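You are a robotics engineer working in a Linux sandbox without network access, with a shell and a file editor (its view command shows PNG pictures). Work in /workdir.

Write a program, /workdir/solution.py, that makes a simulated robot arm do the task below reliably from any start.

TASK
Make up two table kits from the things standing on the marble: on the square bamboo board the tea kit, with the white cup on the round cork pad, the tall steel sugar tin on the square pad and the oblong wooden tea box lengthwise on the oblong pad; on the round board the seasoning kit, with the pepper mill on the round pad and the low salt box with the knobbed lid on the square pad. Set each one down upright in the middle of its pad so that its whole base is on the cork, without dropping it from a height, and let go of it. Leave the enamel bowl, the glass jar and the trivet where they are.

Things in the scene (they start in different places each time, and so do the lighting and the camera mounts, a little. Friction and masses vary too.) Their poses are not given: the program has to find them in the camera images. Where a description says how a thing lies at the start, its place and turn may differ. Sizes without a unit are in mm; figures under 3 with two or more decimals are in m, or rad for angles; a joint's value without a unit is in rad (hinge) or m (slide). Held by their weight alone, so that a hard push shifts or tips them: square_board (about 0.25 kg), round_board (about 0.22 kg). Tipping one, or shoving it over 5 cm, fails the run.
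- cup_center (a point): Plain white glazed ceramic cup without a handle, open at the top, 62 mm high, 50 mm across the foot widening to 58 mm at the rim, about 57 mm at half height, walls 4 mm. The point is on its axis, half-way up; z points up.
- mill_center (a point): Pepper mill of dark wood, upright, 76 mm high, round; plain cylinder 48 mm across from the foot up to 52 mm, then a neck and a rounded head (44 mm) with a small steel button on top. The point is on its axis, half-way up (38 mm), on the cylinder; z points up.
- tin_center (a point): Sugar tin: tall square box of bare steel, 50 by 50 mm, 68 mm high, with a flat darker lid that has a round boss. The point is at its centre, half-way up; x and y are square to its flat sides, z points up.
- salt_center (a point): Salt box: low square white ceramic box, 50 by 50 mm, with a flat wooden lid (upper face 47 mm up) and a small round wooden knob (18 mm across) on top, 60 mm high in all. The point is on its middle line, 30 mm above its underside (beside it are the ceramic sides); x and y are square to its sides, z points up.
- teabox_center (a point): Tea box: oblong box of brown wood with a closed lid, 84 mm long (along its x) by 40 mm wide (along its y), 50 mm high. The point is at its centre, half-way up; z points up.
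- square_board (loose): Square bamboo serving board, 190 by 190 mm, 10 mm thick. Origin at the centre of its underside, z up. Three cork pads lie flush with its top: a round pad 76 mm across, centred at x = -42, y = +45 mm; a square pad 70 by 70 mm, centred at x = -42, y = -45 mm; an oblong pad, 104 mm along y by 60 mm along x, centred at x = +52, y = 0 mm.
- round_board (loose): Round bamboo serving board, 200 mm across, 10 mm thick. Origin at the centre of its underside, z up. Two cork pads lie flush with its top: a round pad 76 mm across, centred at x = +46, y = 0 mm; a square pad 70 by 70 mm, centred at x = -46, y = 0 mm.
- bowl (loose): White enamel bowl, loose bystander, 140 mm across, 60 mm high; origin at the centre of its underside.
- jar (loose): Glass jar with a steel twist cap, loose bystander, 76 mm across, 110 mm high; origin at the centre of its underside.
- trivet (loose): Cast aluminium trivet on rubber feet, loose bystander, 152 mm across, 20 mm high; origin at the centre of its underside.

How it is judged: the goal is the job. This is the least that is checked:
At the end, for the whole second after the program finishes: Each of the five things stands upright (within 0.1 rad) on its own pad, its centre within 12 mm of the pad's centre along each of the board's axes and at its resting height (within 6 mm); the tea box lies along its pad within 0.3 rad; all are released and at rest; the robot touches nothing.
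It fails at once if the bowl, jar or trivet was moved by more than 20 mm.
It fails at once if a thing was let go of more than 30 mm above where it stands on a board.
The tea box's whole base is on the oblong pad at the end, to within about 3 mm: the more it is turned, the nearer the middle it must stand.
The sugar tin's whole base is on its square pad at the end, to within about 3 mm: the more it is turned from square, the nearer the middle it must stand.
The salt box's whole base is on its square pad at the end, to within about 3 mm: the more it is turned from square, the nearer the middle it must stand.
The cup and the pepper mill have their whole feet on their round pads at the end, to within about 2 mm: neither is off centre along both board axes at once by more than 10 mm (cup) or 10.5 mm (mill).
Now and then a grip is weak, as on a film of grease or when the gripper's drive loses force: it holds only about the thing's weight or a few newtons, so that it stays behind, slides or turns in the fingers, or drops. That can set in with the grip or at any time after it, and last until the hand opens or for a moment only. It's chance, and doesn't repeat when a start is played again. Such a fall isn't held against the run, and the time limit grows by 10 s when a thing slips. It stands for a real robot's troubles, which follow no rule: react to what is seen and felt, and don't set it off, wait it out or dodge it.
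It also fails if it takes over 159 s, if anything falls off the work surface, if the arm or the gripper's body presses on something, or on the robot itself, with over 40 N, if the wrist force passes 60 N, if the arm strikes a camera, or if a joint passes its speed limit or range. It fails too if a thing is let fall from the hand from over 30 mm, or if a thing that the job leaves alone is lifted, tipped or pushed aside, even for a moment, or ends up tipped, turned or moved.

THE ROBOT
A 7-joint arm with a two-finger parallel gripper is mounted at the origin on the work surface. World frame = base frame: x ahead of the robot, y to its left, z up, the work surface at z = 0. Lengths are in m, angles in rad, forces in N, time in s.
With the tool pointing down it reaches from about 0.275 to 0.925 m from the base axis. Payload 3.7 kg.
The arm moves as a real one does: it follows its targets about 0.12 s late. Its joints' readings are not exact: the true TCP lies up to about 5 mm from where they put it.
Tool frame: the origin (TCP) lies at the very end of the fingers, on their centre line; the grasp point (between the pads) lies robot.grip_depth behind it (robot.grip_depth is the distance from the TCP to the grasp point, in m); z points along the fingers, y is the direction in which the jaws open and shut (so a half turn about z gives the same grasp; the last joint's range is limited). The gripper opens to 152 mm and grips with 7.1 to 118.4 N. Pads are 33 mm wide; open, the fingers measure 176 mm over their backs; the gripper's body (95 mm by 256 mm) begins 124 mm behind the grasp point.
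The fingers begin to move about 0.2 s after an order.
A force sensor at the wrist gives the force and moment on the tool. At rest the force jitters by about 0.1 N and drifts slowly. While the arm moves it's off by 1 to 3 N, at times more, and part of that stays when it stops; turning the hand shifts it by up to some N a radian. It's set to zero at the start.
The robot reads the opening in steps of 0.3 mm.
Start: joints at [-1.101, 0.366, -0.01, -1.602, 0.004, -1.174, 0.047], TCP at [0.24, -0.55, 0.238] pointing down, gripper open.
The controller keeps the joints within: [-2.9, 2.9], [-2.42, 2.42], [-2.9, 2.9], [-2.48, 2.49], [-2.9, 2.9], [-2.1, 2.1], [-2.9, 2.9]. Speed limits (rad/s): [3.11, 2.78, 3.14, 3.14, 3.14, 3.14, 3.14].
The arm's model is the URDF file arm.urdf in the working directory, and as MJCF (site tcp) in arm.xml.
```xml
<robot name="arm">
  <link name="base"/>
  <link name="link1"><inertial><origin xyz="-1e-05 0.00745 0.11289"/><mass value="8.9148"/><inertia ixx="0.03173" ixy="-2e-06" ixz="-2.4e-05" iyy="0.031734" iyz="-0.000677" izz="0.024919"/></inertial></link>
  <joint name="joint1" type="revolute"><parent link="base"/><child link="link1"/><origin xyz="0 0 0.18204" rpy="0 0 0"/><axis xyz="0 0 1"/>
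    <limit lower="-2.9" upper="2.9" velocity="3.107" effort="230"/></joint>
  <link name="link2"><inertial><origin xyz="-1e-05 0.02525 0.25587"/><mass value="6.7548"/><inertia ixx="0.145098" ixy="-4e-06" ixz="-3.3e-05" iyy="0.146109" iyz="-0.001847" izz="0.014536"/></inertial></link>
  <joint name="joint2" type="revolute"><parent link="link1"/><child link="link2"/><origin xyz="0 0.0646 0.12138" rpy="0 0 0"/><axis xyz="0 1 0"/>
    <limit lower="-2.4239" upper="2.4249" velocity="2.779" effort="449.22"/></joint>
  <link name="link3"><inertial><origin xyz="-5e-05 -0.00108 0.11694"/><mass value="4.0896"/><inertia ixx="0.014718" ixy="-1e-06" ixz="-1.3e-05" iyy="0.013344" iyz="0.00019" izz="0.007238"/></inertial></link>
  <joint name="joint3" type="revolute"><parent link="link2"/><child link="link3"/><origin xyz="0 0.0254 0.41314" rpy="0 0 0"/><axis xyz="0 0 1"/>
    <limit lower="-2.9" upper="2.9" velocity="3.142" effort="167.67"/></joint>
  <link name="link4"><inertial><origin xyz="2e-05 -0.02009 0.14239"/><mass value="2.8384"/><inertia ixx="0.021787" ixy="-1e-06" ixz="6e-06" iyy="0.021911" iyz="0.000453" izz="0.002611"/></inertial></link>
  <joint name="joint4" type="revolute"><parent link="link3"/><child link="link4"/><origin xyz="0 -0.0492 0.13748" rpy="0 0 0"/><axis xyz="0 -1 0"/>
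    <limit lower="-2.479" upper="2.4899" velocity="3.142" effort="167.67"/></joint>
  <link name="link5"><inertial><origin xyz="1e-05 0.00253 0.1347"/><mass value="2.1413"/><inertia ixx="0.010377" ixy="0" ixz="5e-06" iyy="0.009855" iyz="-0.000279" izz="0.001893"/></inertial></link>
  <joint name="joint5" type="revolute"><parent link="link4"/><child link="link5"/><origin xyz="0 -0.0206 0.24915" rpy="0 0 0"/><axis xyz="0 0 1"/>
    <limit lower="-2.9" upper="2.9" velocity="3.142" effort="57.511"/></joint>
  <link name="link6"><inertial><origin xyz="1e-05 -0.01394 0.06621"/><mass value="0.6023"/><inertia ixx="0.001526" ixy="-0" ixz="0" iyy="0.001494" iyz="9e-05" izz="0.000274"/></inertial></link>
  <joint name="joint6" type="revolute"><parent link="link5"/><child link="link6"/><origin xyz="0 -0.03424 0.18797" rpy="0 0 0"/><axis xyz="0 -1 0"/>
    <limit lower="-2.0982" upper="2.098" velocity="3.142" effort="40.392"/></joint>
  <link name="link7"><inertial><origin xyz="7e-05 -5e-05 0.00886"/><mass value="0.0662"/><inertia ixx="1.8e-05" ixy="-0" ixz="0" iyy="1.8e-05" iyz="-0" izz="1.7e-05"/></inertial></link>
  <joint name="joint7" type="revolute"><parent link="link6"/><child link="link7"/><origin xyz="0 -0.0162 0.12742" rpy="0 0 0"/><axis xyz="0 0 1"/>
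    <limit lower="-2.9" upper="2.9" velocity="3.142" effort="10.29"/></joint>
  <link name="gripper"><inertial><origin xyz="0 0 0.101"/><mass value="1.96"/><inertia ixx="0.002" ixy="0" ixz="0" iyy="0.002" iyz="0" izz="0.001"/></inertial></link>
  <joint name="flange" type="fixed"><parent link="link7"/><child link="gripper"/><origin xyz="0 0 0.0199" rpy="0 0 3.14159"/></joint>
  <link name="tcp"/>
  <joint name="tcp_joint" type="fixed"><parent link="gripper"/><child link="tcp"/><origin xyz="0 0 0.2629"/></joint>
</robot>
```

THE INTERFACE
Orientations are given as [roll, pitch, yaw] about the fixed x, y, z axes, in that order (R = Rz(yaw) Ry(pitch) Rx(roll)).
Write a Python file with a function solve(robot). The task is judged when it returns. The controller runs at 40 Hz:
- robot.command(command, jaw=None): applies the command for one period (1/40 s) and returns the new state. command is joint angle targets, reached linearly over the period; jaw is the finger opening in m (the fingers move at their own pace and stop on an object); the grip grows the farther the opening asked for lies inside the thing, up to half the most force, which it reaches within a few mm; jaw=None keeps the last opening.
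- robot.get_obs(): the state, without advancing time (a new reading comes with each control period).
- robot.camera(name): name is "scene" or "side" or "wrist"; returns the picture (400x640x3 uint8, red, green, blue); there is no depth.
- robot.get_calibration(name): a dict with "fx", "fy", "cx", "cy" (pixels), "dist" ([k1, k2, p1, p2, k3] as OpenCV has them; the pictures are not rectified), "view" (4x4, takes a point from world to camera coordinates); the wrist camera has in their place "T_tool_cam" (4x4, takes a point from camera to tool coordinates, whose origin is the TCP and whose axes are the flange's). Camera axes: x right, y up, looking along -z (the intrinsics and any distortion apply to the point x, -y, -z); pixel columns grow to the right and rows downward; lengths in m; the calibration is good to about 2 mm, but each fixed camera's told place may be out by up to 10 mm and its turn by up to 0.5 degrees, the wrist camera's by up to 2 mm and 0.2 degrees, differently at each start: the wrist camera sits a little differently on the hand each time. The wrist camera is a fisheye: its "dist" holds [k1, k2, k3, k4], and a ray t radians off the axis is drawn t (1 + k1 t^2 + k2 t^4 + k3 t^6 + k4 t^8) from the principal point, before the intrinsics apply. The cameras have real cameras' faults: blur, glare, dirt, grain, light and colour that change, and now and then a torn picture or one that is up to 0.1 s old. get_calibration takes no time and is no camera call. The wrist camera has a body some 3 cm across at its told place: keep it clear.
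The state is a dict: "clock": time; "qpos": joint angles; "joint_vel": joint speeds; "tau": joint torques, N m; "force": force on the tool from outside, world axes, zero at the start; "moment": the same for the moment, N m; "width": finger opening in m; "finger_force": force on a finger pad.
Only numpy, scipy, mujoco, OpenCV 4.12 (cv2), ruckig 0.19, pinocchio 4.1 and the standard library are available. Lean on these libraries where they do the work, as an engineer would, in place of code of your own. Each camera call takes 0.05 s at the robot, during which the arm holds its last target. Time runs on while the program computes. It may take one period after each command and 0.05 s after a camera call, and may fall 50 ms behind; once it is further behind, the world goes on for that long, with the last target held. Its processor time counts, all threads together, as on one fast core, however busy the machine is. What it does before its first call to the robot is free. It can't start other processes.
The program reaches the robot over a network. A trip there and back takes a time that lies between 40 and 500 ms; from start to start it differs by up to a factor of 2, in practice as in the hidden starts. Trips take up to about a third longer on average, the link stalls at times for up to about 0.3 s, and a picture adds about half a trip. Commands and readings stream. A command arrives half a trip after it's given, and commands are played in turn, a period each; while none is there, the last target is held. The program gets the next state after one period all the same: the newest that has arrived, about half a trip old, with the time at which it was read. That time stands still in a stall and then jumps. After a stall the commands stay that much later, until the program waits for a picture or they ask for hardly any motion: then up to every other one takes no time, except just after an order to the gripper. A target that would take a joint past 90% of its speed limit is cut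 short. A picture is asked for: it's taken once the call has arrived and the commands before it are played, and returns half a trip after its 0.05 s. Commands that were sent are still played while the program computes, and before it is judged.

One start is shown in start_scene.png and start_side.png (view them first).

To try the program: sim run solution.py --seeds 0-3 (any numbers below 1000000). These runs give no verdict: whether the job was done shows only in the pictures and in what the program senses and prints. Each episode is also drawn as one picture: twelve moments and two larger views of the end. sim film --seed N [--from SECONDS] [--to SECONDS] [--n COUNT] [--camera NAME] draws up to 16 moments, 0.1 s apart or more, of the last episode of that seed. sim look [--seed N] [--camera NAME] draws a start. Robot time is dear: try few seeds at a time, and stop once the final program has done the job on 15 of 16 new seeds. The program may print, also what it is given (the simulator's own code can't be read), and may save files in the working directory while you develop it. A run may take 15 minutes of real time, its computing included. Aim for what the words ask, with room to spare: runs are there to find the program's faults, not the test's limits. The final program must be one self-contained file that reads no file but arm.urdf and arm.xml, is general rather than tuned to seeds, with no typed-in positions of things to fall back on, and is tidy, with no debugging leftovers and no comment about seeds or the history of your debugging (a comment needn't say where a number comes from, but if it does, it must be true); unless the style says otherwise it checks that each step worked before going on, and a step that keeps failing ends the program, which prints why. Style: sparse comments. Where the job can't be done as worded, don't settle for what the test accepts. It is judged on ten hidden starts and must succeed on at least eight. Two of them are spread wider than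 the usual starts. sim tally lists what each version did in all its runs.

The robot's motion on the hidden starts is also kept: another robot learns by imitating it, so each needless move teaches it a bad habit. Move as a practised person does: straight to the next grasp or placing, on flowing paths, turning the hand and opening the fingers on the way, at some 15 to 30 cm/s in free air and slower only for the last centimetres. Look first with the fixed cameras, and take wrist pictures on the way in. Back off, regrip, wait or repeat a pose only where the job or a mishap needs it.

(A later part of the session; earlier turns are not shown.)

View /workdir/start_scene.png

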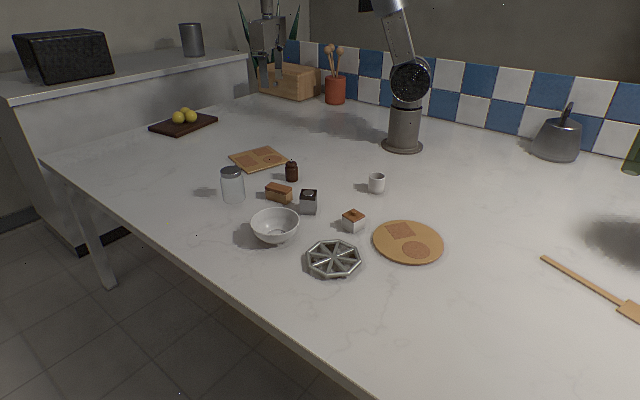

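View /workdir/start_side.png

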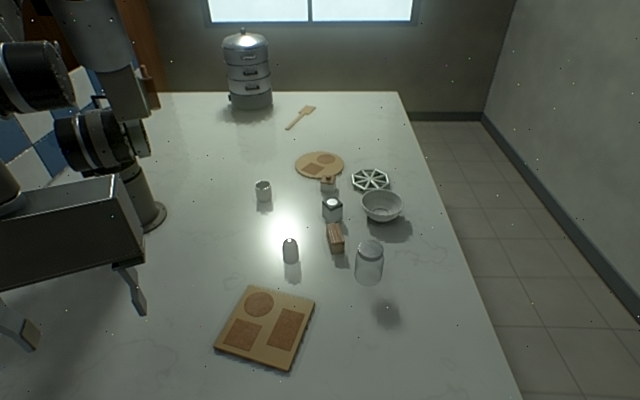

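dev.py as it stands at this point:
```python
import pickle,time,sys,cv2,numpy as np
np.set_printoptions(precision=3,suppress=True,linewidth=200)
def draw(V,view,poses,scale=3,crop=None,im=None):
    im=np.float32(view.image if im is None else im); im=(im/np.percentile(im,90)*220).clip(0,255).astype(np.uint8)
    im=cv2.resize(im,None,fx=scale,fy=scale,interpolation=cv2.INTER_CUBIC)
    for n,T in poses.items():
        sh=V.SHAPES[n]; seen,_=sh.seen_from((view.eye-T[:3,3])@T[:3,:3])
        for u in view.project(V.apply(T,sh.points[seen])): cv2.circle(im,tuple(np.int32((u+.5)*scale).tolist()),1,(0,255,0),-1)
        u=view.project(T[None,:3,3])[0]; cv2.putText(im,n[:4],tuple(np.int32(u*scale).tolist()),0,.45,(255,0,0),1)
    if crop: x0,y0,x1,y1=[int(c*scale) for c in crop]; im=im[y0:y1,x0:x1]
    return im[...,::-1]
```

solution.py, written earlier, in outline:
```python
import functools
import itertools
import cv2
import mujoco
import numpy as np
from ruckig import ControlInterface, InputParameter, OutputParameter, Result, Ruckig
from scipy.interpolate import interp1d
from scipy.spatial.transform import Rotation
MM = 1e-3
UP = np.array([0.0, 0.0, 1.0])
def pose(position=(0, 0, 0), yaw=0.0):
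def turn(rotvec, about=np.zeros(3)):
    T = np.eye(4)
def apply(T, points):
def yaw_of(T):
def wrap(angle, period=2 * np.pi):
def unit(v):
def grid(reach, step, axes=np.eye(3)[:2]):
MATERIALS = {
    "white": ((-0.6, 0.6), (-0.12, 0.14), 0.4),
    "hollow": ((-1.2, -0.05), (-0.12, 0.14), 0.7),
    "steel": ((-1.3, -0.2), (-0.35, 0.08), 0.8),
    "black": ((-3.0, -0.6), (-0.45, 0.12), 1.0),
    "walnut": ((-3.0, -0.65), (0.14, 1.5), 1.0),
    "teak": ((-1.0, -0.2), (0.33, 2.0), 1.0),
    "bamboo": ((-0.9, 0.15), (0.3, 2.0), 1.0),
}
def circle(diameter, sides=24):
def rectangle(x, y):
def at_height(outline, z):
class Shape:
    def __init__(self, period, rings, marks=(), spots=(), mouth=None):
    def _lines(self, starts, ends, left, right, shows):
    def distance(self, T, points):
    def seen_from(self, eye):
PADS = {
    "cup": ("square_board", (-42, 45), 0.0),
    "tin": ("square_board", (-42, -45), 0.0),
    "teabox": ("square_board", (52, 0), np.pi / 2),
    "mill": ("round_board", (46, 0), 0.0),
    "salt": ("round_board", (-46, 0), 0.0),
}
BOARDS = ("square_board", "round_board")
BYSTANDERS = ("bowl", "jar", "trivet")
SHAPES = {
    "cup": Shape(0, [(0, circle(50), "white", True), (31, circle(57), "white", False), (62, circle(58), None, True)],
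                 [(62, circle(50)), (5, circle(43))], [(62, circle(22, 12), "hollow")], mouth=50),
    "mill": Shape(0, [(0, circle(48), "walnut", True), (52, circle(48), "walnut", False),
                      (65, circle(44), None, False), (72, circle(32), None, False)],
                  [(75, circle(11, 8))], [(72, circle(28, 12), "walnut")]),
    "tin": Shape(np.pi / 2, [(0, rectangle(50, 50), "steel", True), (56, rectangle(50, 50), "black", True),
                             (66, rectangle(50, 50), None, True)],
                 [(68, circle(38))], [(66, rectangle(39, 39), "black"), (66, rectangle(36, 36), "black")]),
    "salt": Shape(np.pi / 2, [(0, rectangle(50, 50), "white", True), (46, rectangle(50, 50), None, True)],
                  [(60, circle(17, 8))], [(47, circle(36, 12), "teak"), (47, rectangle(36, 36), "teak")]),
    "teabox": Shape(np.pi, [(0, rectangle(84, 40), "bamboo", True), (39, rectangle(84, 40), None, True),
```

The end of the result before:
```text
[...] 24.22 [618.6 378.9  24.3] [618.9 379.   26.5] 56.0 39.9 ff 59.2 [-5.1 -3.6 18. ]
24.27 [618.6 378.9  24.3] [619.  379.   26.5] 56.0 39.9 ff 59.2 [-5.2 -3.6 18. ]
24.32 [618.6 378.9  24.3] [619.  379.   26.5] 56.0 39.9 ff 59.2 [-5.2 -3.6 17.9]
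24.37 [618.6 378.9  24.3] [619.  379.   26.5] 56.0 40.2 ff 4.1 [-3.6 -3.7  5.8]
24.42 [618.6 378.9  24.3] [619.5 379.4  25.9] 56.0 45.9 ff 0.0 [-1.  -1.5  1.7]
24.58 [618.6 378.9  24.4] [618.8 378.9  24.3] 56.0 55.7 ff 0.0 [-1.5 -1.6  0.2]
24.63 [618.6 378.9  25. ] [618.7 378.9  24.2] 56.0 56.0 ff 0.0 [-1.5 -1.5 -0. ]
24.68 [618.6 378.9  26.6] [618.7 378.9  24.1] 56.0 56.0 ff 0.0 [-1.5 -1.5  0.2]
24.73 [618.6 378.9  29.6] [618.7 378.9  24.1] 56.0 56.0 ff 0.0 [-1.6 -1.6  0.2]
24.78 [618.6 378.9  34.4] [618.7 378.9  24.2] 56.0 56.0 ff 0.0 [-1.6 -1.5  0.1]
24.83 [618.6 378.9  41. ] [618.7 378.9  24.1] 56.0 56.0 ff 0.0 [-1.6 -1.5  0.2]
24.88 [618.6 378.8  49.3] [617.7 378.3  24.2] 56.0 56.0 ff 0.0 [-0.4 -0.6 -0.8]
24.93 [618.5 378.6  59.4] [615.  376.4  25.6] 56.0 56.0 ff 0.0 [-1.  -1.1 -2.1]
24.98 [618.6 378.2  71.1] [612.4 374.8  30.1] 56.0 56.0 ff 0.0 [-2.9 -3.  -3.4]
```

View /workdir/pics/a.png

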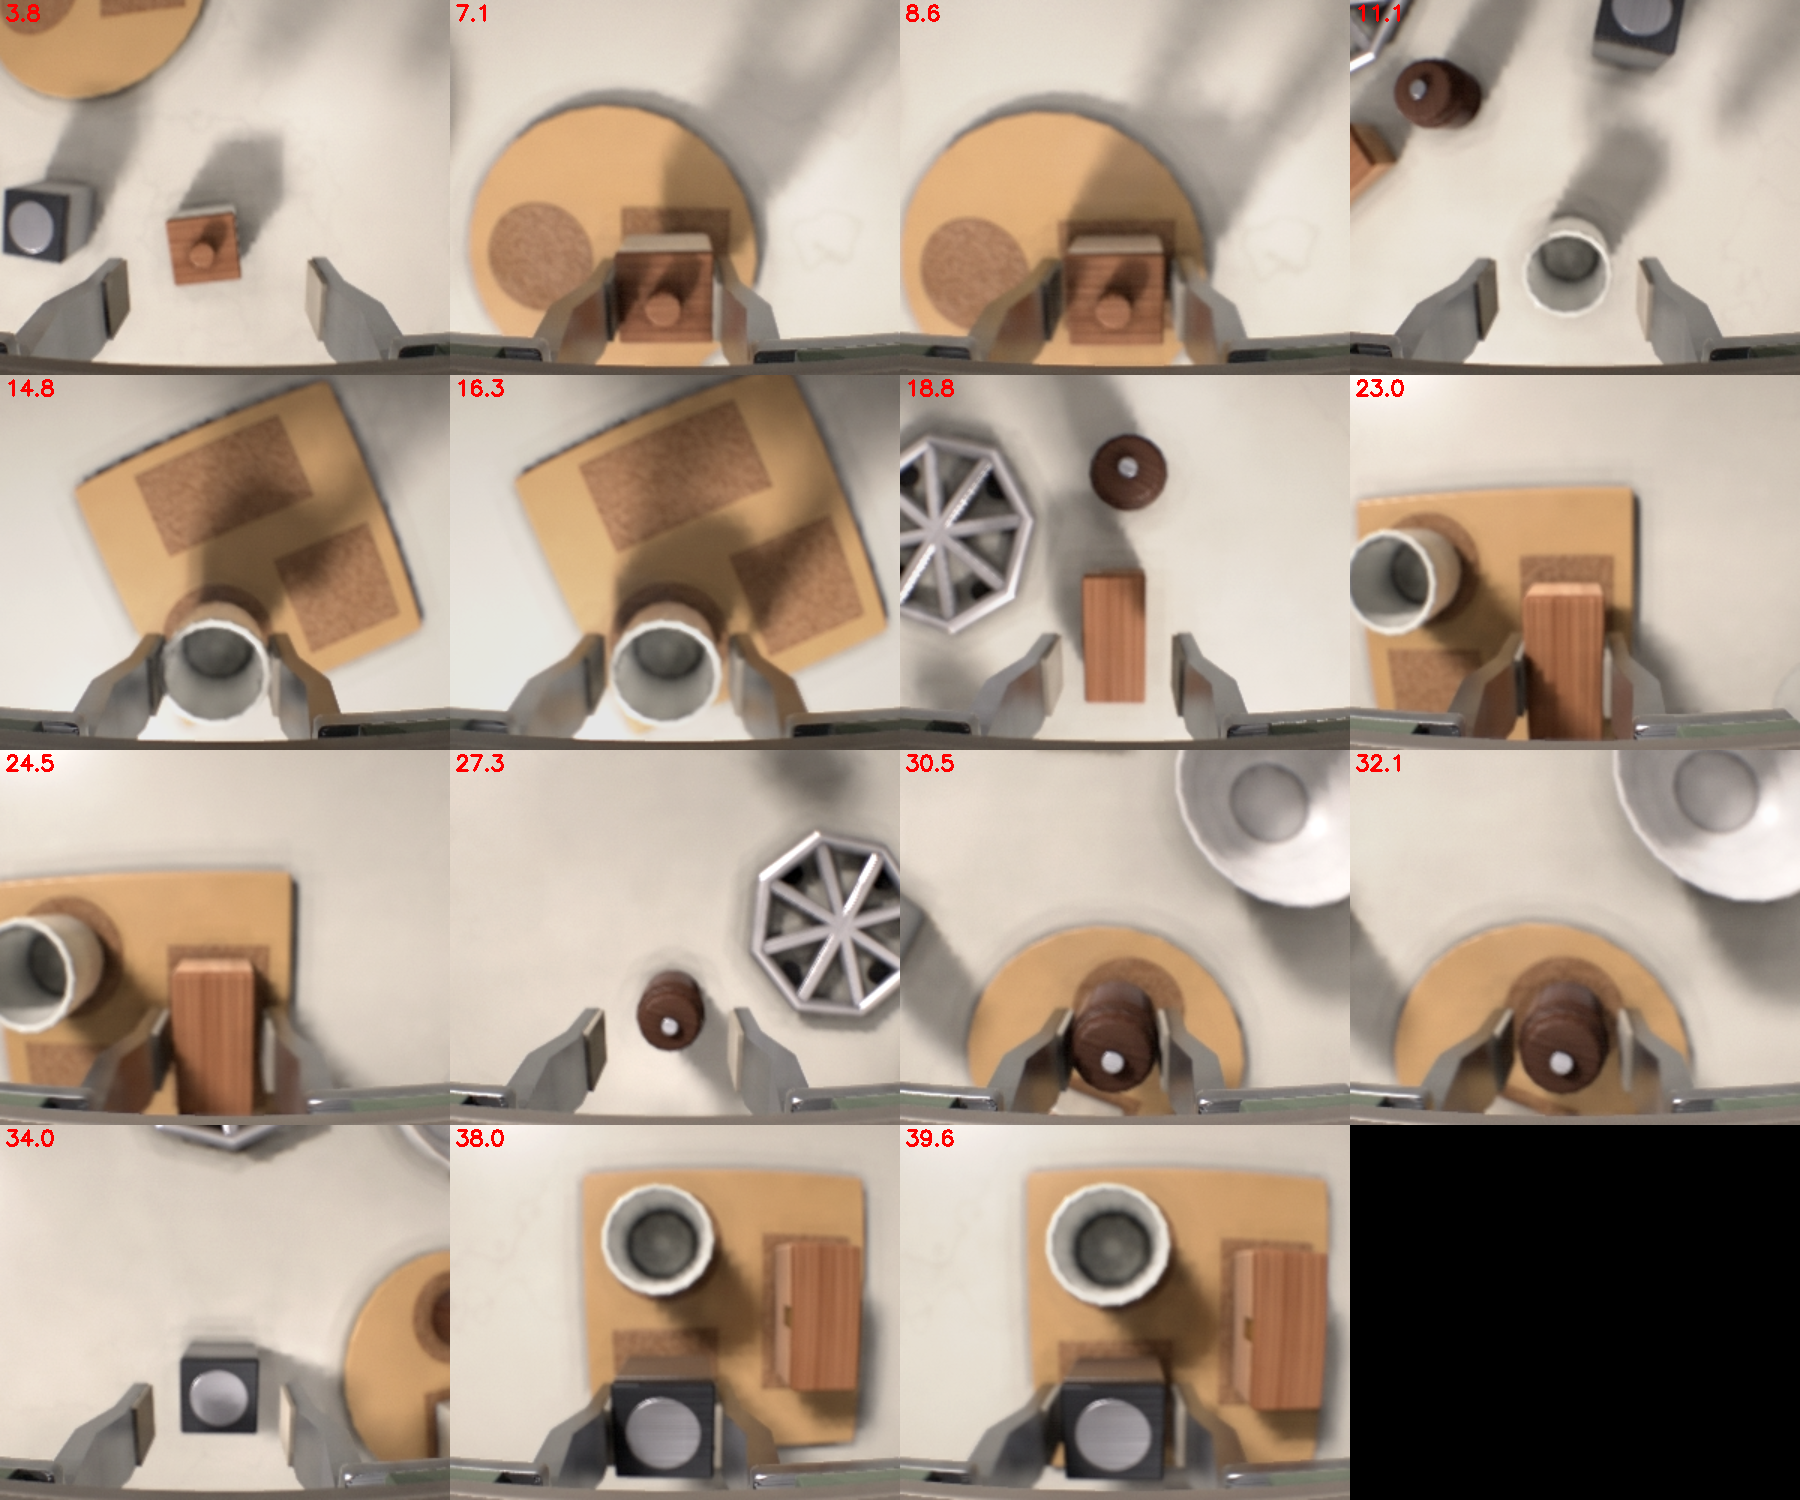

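```bash
cd /workdir; cat > dyn.py <<'E'
from dev import *
import mujoco
from scipy.ndimage import gaussian_filter1d as G
d=pickle.load(open(f'data/r{sys.argv[1]}.pkl','rb'))
t=np.array([o['clock'] for _,_,o in d['log']]); C=np.array([q for q,_,_ in d['log']]); Q=np.array([o['qpos'] for _,_,o in d['log']])
print(np.unique(np.diff(t).round(3),return_counts=True))
T=np.arange(t[0],t[-1],.025)
I=lambda X,dl=0:np.stack([np.interp(T-dl,t,x) for x in X.T],1)
q=I(Q)
for j in [0,1,3,5,6]:
    e=[np.std(q[:,j]-I(C,dl)[:,j]) for dl in np.arange(.1,.3,.005)]; print(j,'delay',.1+.005*np.argmin(e),min(e)*1e3)
c=I(C,.175); v=np.gradient(c,.025,axis=0); a=np.gradient(v,.025,axis=0)
W=1900; img=np.full((1200,W,3),255,np.uint8); m=(T>16)&(T<30)
for k,j in enumerate([0,1,3,5]):
    y0=150+300*k; cv2.line(img,(0,y0),(W,y0),(200,200,200))
    for X,s,col in ((q-c,8000,(0,0,255)),(v,200,(0,160,0)),(a,30,(255,0,0))):
        cv2.polylines(img,[np.int32(np.c_[np.linspace(0,W,m.sum()),y0-X[m,j]*s])],False,col,1,cv2.LINE_AA)
cv2.imwrite('pics/a.png',img)
E
python3 dyn.py 0
```

View /workdir/pics/a.png

```text
(array([0.   , 0.008, 0.017, 0.025, 0.092, 0.133, 0.142, 0.367, 0.383]), array([   8,    2,    1, 1452,    1,    3,   10,    1,    1]))
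0 delay 0.18 5.720747372337755
1 delay 0.185 4.456511897657229
3 delay 0.175 4.020248125308269
5 delay 0.17 3.911072789230907
6 delay 0.16 4.30588072765487
```

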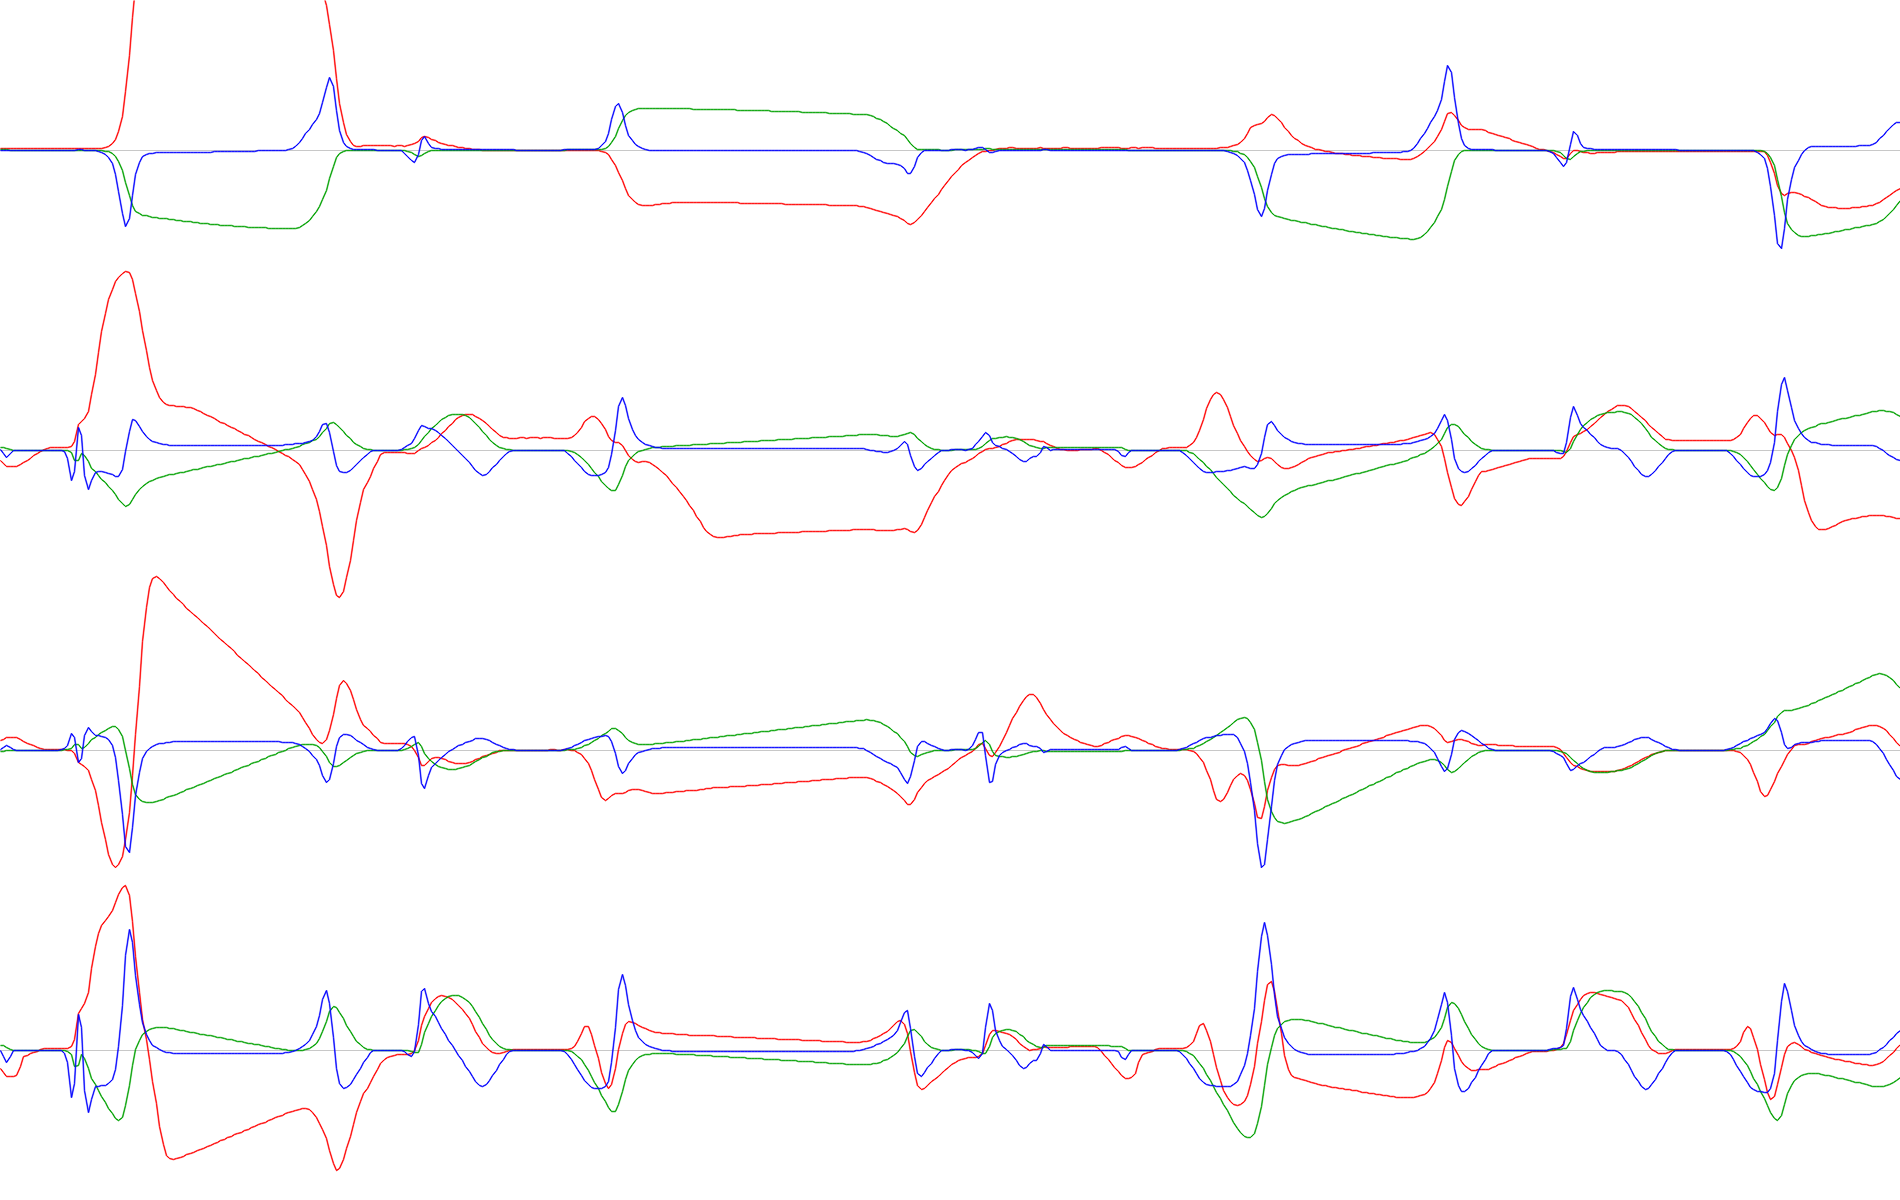

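```bash
cd /workdir; cat > t5.py <<'E'
from dev import *
from solution import *
d=pickle.load(open('data/r0.pkl','rb'))
class R: get_obs=lambda s:d['log'][0][2]
A=Arm(R()); cam=Camera('wrist',d['cal']['wrist'])
W=[s for s in d['shots'] if s[0]=='wrist']
for k,n in enumerate(['salt','cup','teabox','mill','tin']):
    _,im,o,_=W[3*k+1]; tool=A.forward(o['qpos']); v=View(cam,im,tool); sh=SHAPES[n]
    for p in hand_parts(o['width'])[1:]: v.hide(apply(tool,p))
    v.edges[278:]=0
    T=tool@pose((0,0,GRIP_HEIGHT[n]-.0115))@HALF_TURN
    s0,T=polish(sh,T,[v],(.001,.0005)); print(n,round(s0,2))
    for dz in (-5,0,5,10,20,30):
        print('  dz',dz,np.array([best_of(sh,spun(sh,pose((0,0,-dz*MM))@T,[a],tool[:3,1]),[v],np.arange(-24,25)[:,None]*.0005*tool[:3,0])[0] for a in (-.8,-.4,-.2,-.1,0,.1,.2,.4,.8)]).round(2))
_,im,o,_=W[-1]; tool=A.forward(o['qpos']); v=View(cam,im,tool)
s,B=locate(SHAPES['square_board'],pose((.572,.402,0),-.47),[v],.012); P=B@pose((.052,0,.01),np.pi/2); s2,T=locate(SHAPES['teabox'],P,[v],.012); print(s,s2,(np.linalg.inv(P)@T)[:2,3]*1e3)
for r in (.42,.55,.7):
  for t in (.6,.8,1.05):
    row=''
    for a in np.arange(0,12)*np.pi/6:
        c='.'
        for sg in (1,-1):
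            h0=np.array([r,0,.1,0,0]); q=A.inverse(h0,np.array([0,.3,0,-1.7,0,-1.1,0])); m=9
            for h in np.linspace(h0,[r,0,.03,wrap(a+(sg<0)*np.pi),sg*t],15):
                q=A.inverse(h,q)
                if q is None: break
                m=min(m,abs(q[5]))
            if q is not None: c='%.1f'%m
        row+=c.rjust(5)
    print(r,t,row)
E
python3 t5.py
```

```text
salt 1.0
  dz -5 [0.58 0.7  0.72 0.71 0.87 0.76 0.61 0.58 0.39]
  dz 0 [0.53 0.71 0.75 0.73 0.99 0.75 0.64 0.55 0.38]
  dz 5 [0.6  0.72 0.79 0.79 1.01 0.74 0.68 0.54 0.37]
  dz 10 [0.64 0.79 0.85 0.85 0.94 0.81 0.68 0.58 0.38]
  dz 20 [0.49 0.77 0.94 0.72 0.75 0.7  0.72 0.65 0.44]
  dz 30 [0.4  0.63 0.71 0.65 0.77 0.73 0.63 0.62 0.43]
cup 0.76
  dz -5 [0.44 0.55 0.69 0.67 0.71 0.56 0.49 0.27 0.26]
  dz 0 [0.45 0.51 0.64 0.68 0.76 0.54 0.48 0.33 0.24]
  dz 5 [0.47 0.52 0.66 0.75 0.71 0.62 0.47 0.33 0.28]
  dz 10 [0.44 0.54 0.7  0.75 0.64 0.62 0.45 0.33 0.29]
  dz 20 [0.43 0.56 0.6  0.67 0.66 0.55 0.47 0.31 0.24]
  dz 30 [0.4  0.57 0.53 0.66 0.57 0.54 0.45 0.38 0.24]
teabox 0.88
  dz -5 [0.82 0.88 0.89 0.8  0.85 0.77 0.75 0.65 0.67]
  dz 0 [0.82 0.87 0.91 0.87 0.88 0.78 0.73 0.69 0.73]
  dz 5 [0.8  0.9  0.89 0.87 0.91 0.83 0.73 0.74 0.79]
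  dz 10 [0.79 0.93 0.86 0.85 0.91 0.81 0.78 0.75 0.77]
  dz 20 [0.59 0.86 0.86 0.88 0.84 0.8  0.78 0.75 0.73]
  dz 30 [0.6  0.66 0.88 0.88 0.83 0.82 0.7  0.65 0.59]
mill 0.89
  dz -5 [0.54 0.58 0.63 0.74 0.75 0.75 0.74 0.51 0.59]
  dz 0 [0.54 0.68 0.74 0.74 0.89 0.76 0.77 0.57 0.52]
  dz 5 [0.56 0.69 0.8  0.74 0.93 0.82 0.73 0.6  0.5 ]
  dz 10 [0.56 0.62 0.76 0.77 0.85 0.87 0.67 0.59 0.5 ]
  dz 20 [0.55 0.54 0.59 0.81 0.79 0.88 0.74 0.65 0.6 ]
  dz 30 [0.57 0.5  0.58 0.52 0.61 0.74 0.74 0.57 0.62]
tin 0.82
  dz -5 [0.11 0.69 0.66 0.61 0.69 0.54 0.52 0.3  0.33]
  dz 0 [0.08 0.65 0.74 0.7  0.82 0.55 0.51 0.29 0.37]
  dz 5 [0.08 0.57 0.78 0.75 0.84 0.59 0.5  0.31 0.27]
  dz 10 [0.09 0.5  0.87 0.83 0.83 0.65 0.5  0.34 0.19]
  dz 20 [0.12 0.17 0.7  0.86 0.78 0.7  0.58 0.38 0.14]
  dz 30 [ 0.19 -0.01  0.57  0.65  0.67  0.58  0.63  0.34  0.13]
0.68376255 0.91090626 [2.458 1.791]
0.42 0.6   0.7  0.7  0.5  0.7    .    .    .    .  0.4  0.4  0.5  0.7
0.42 0.8   0.7  0.7  0.7  0.7    .    .    .    .  0.3  0.4  0.5  0.7
0.42 1.05   0.7  0.7  0.7  0.7    .    .    .    .  0.7  0.4  0.4  0.7
0.55 0.6   0.8  0.8  0.5  0.5  0.3    .    .  0.3  0.4  0.5  0.6  0.6
0.55 0.8   0.8  0.8  0.5  0.4  0.8    .    .  0.7  0.4  0.5  0.6  0.6
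0.55 1.05     .  0.8  0.4  0.3  0.8    .    .    .  0.3  0.4  0.5  0.6
0.7 0.6   1.0  0.8  0.7  0.6  0.5  0.2  0.2  0.3  0.6  0.7  0.7  0.8
0.7 0.8     .    .  0.6  0.5  0.4  0.6    .  0.3  0.5  0.6  0.7    .
0.7 1.05     .    .  0.6  0.5  0.3  0.9    .  0.9  0.4  0.5  0.6    .
```

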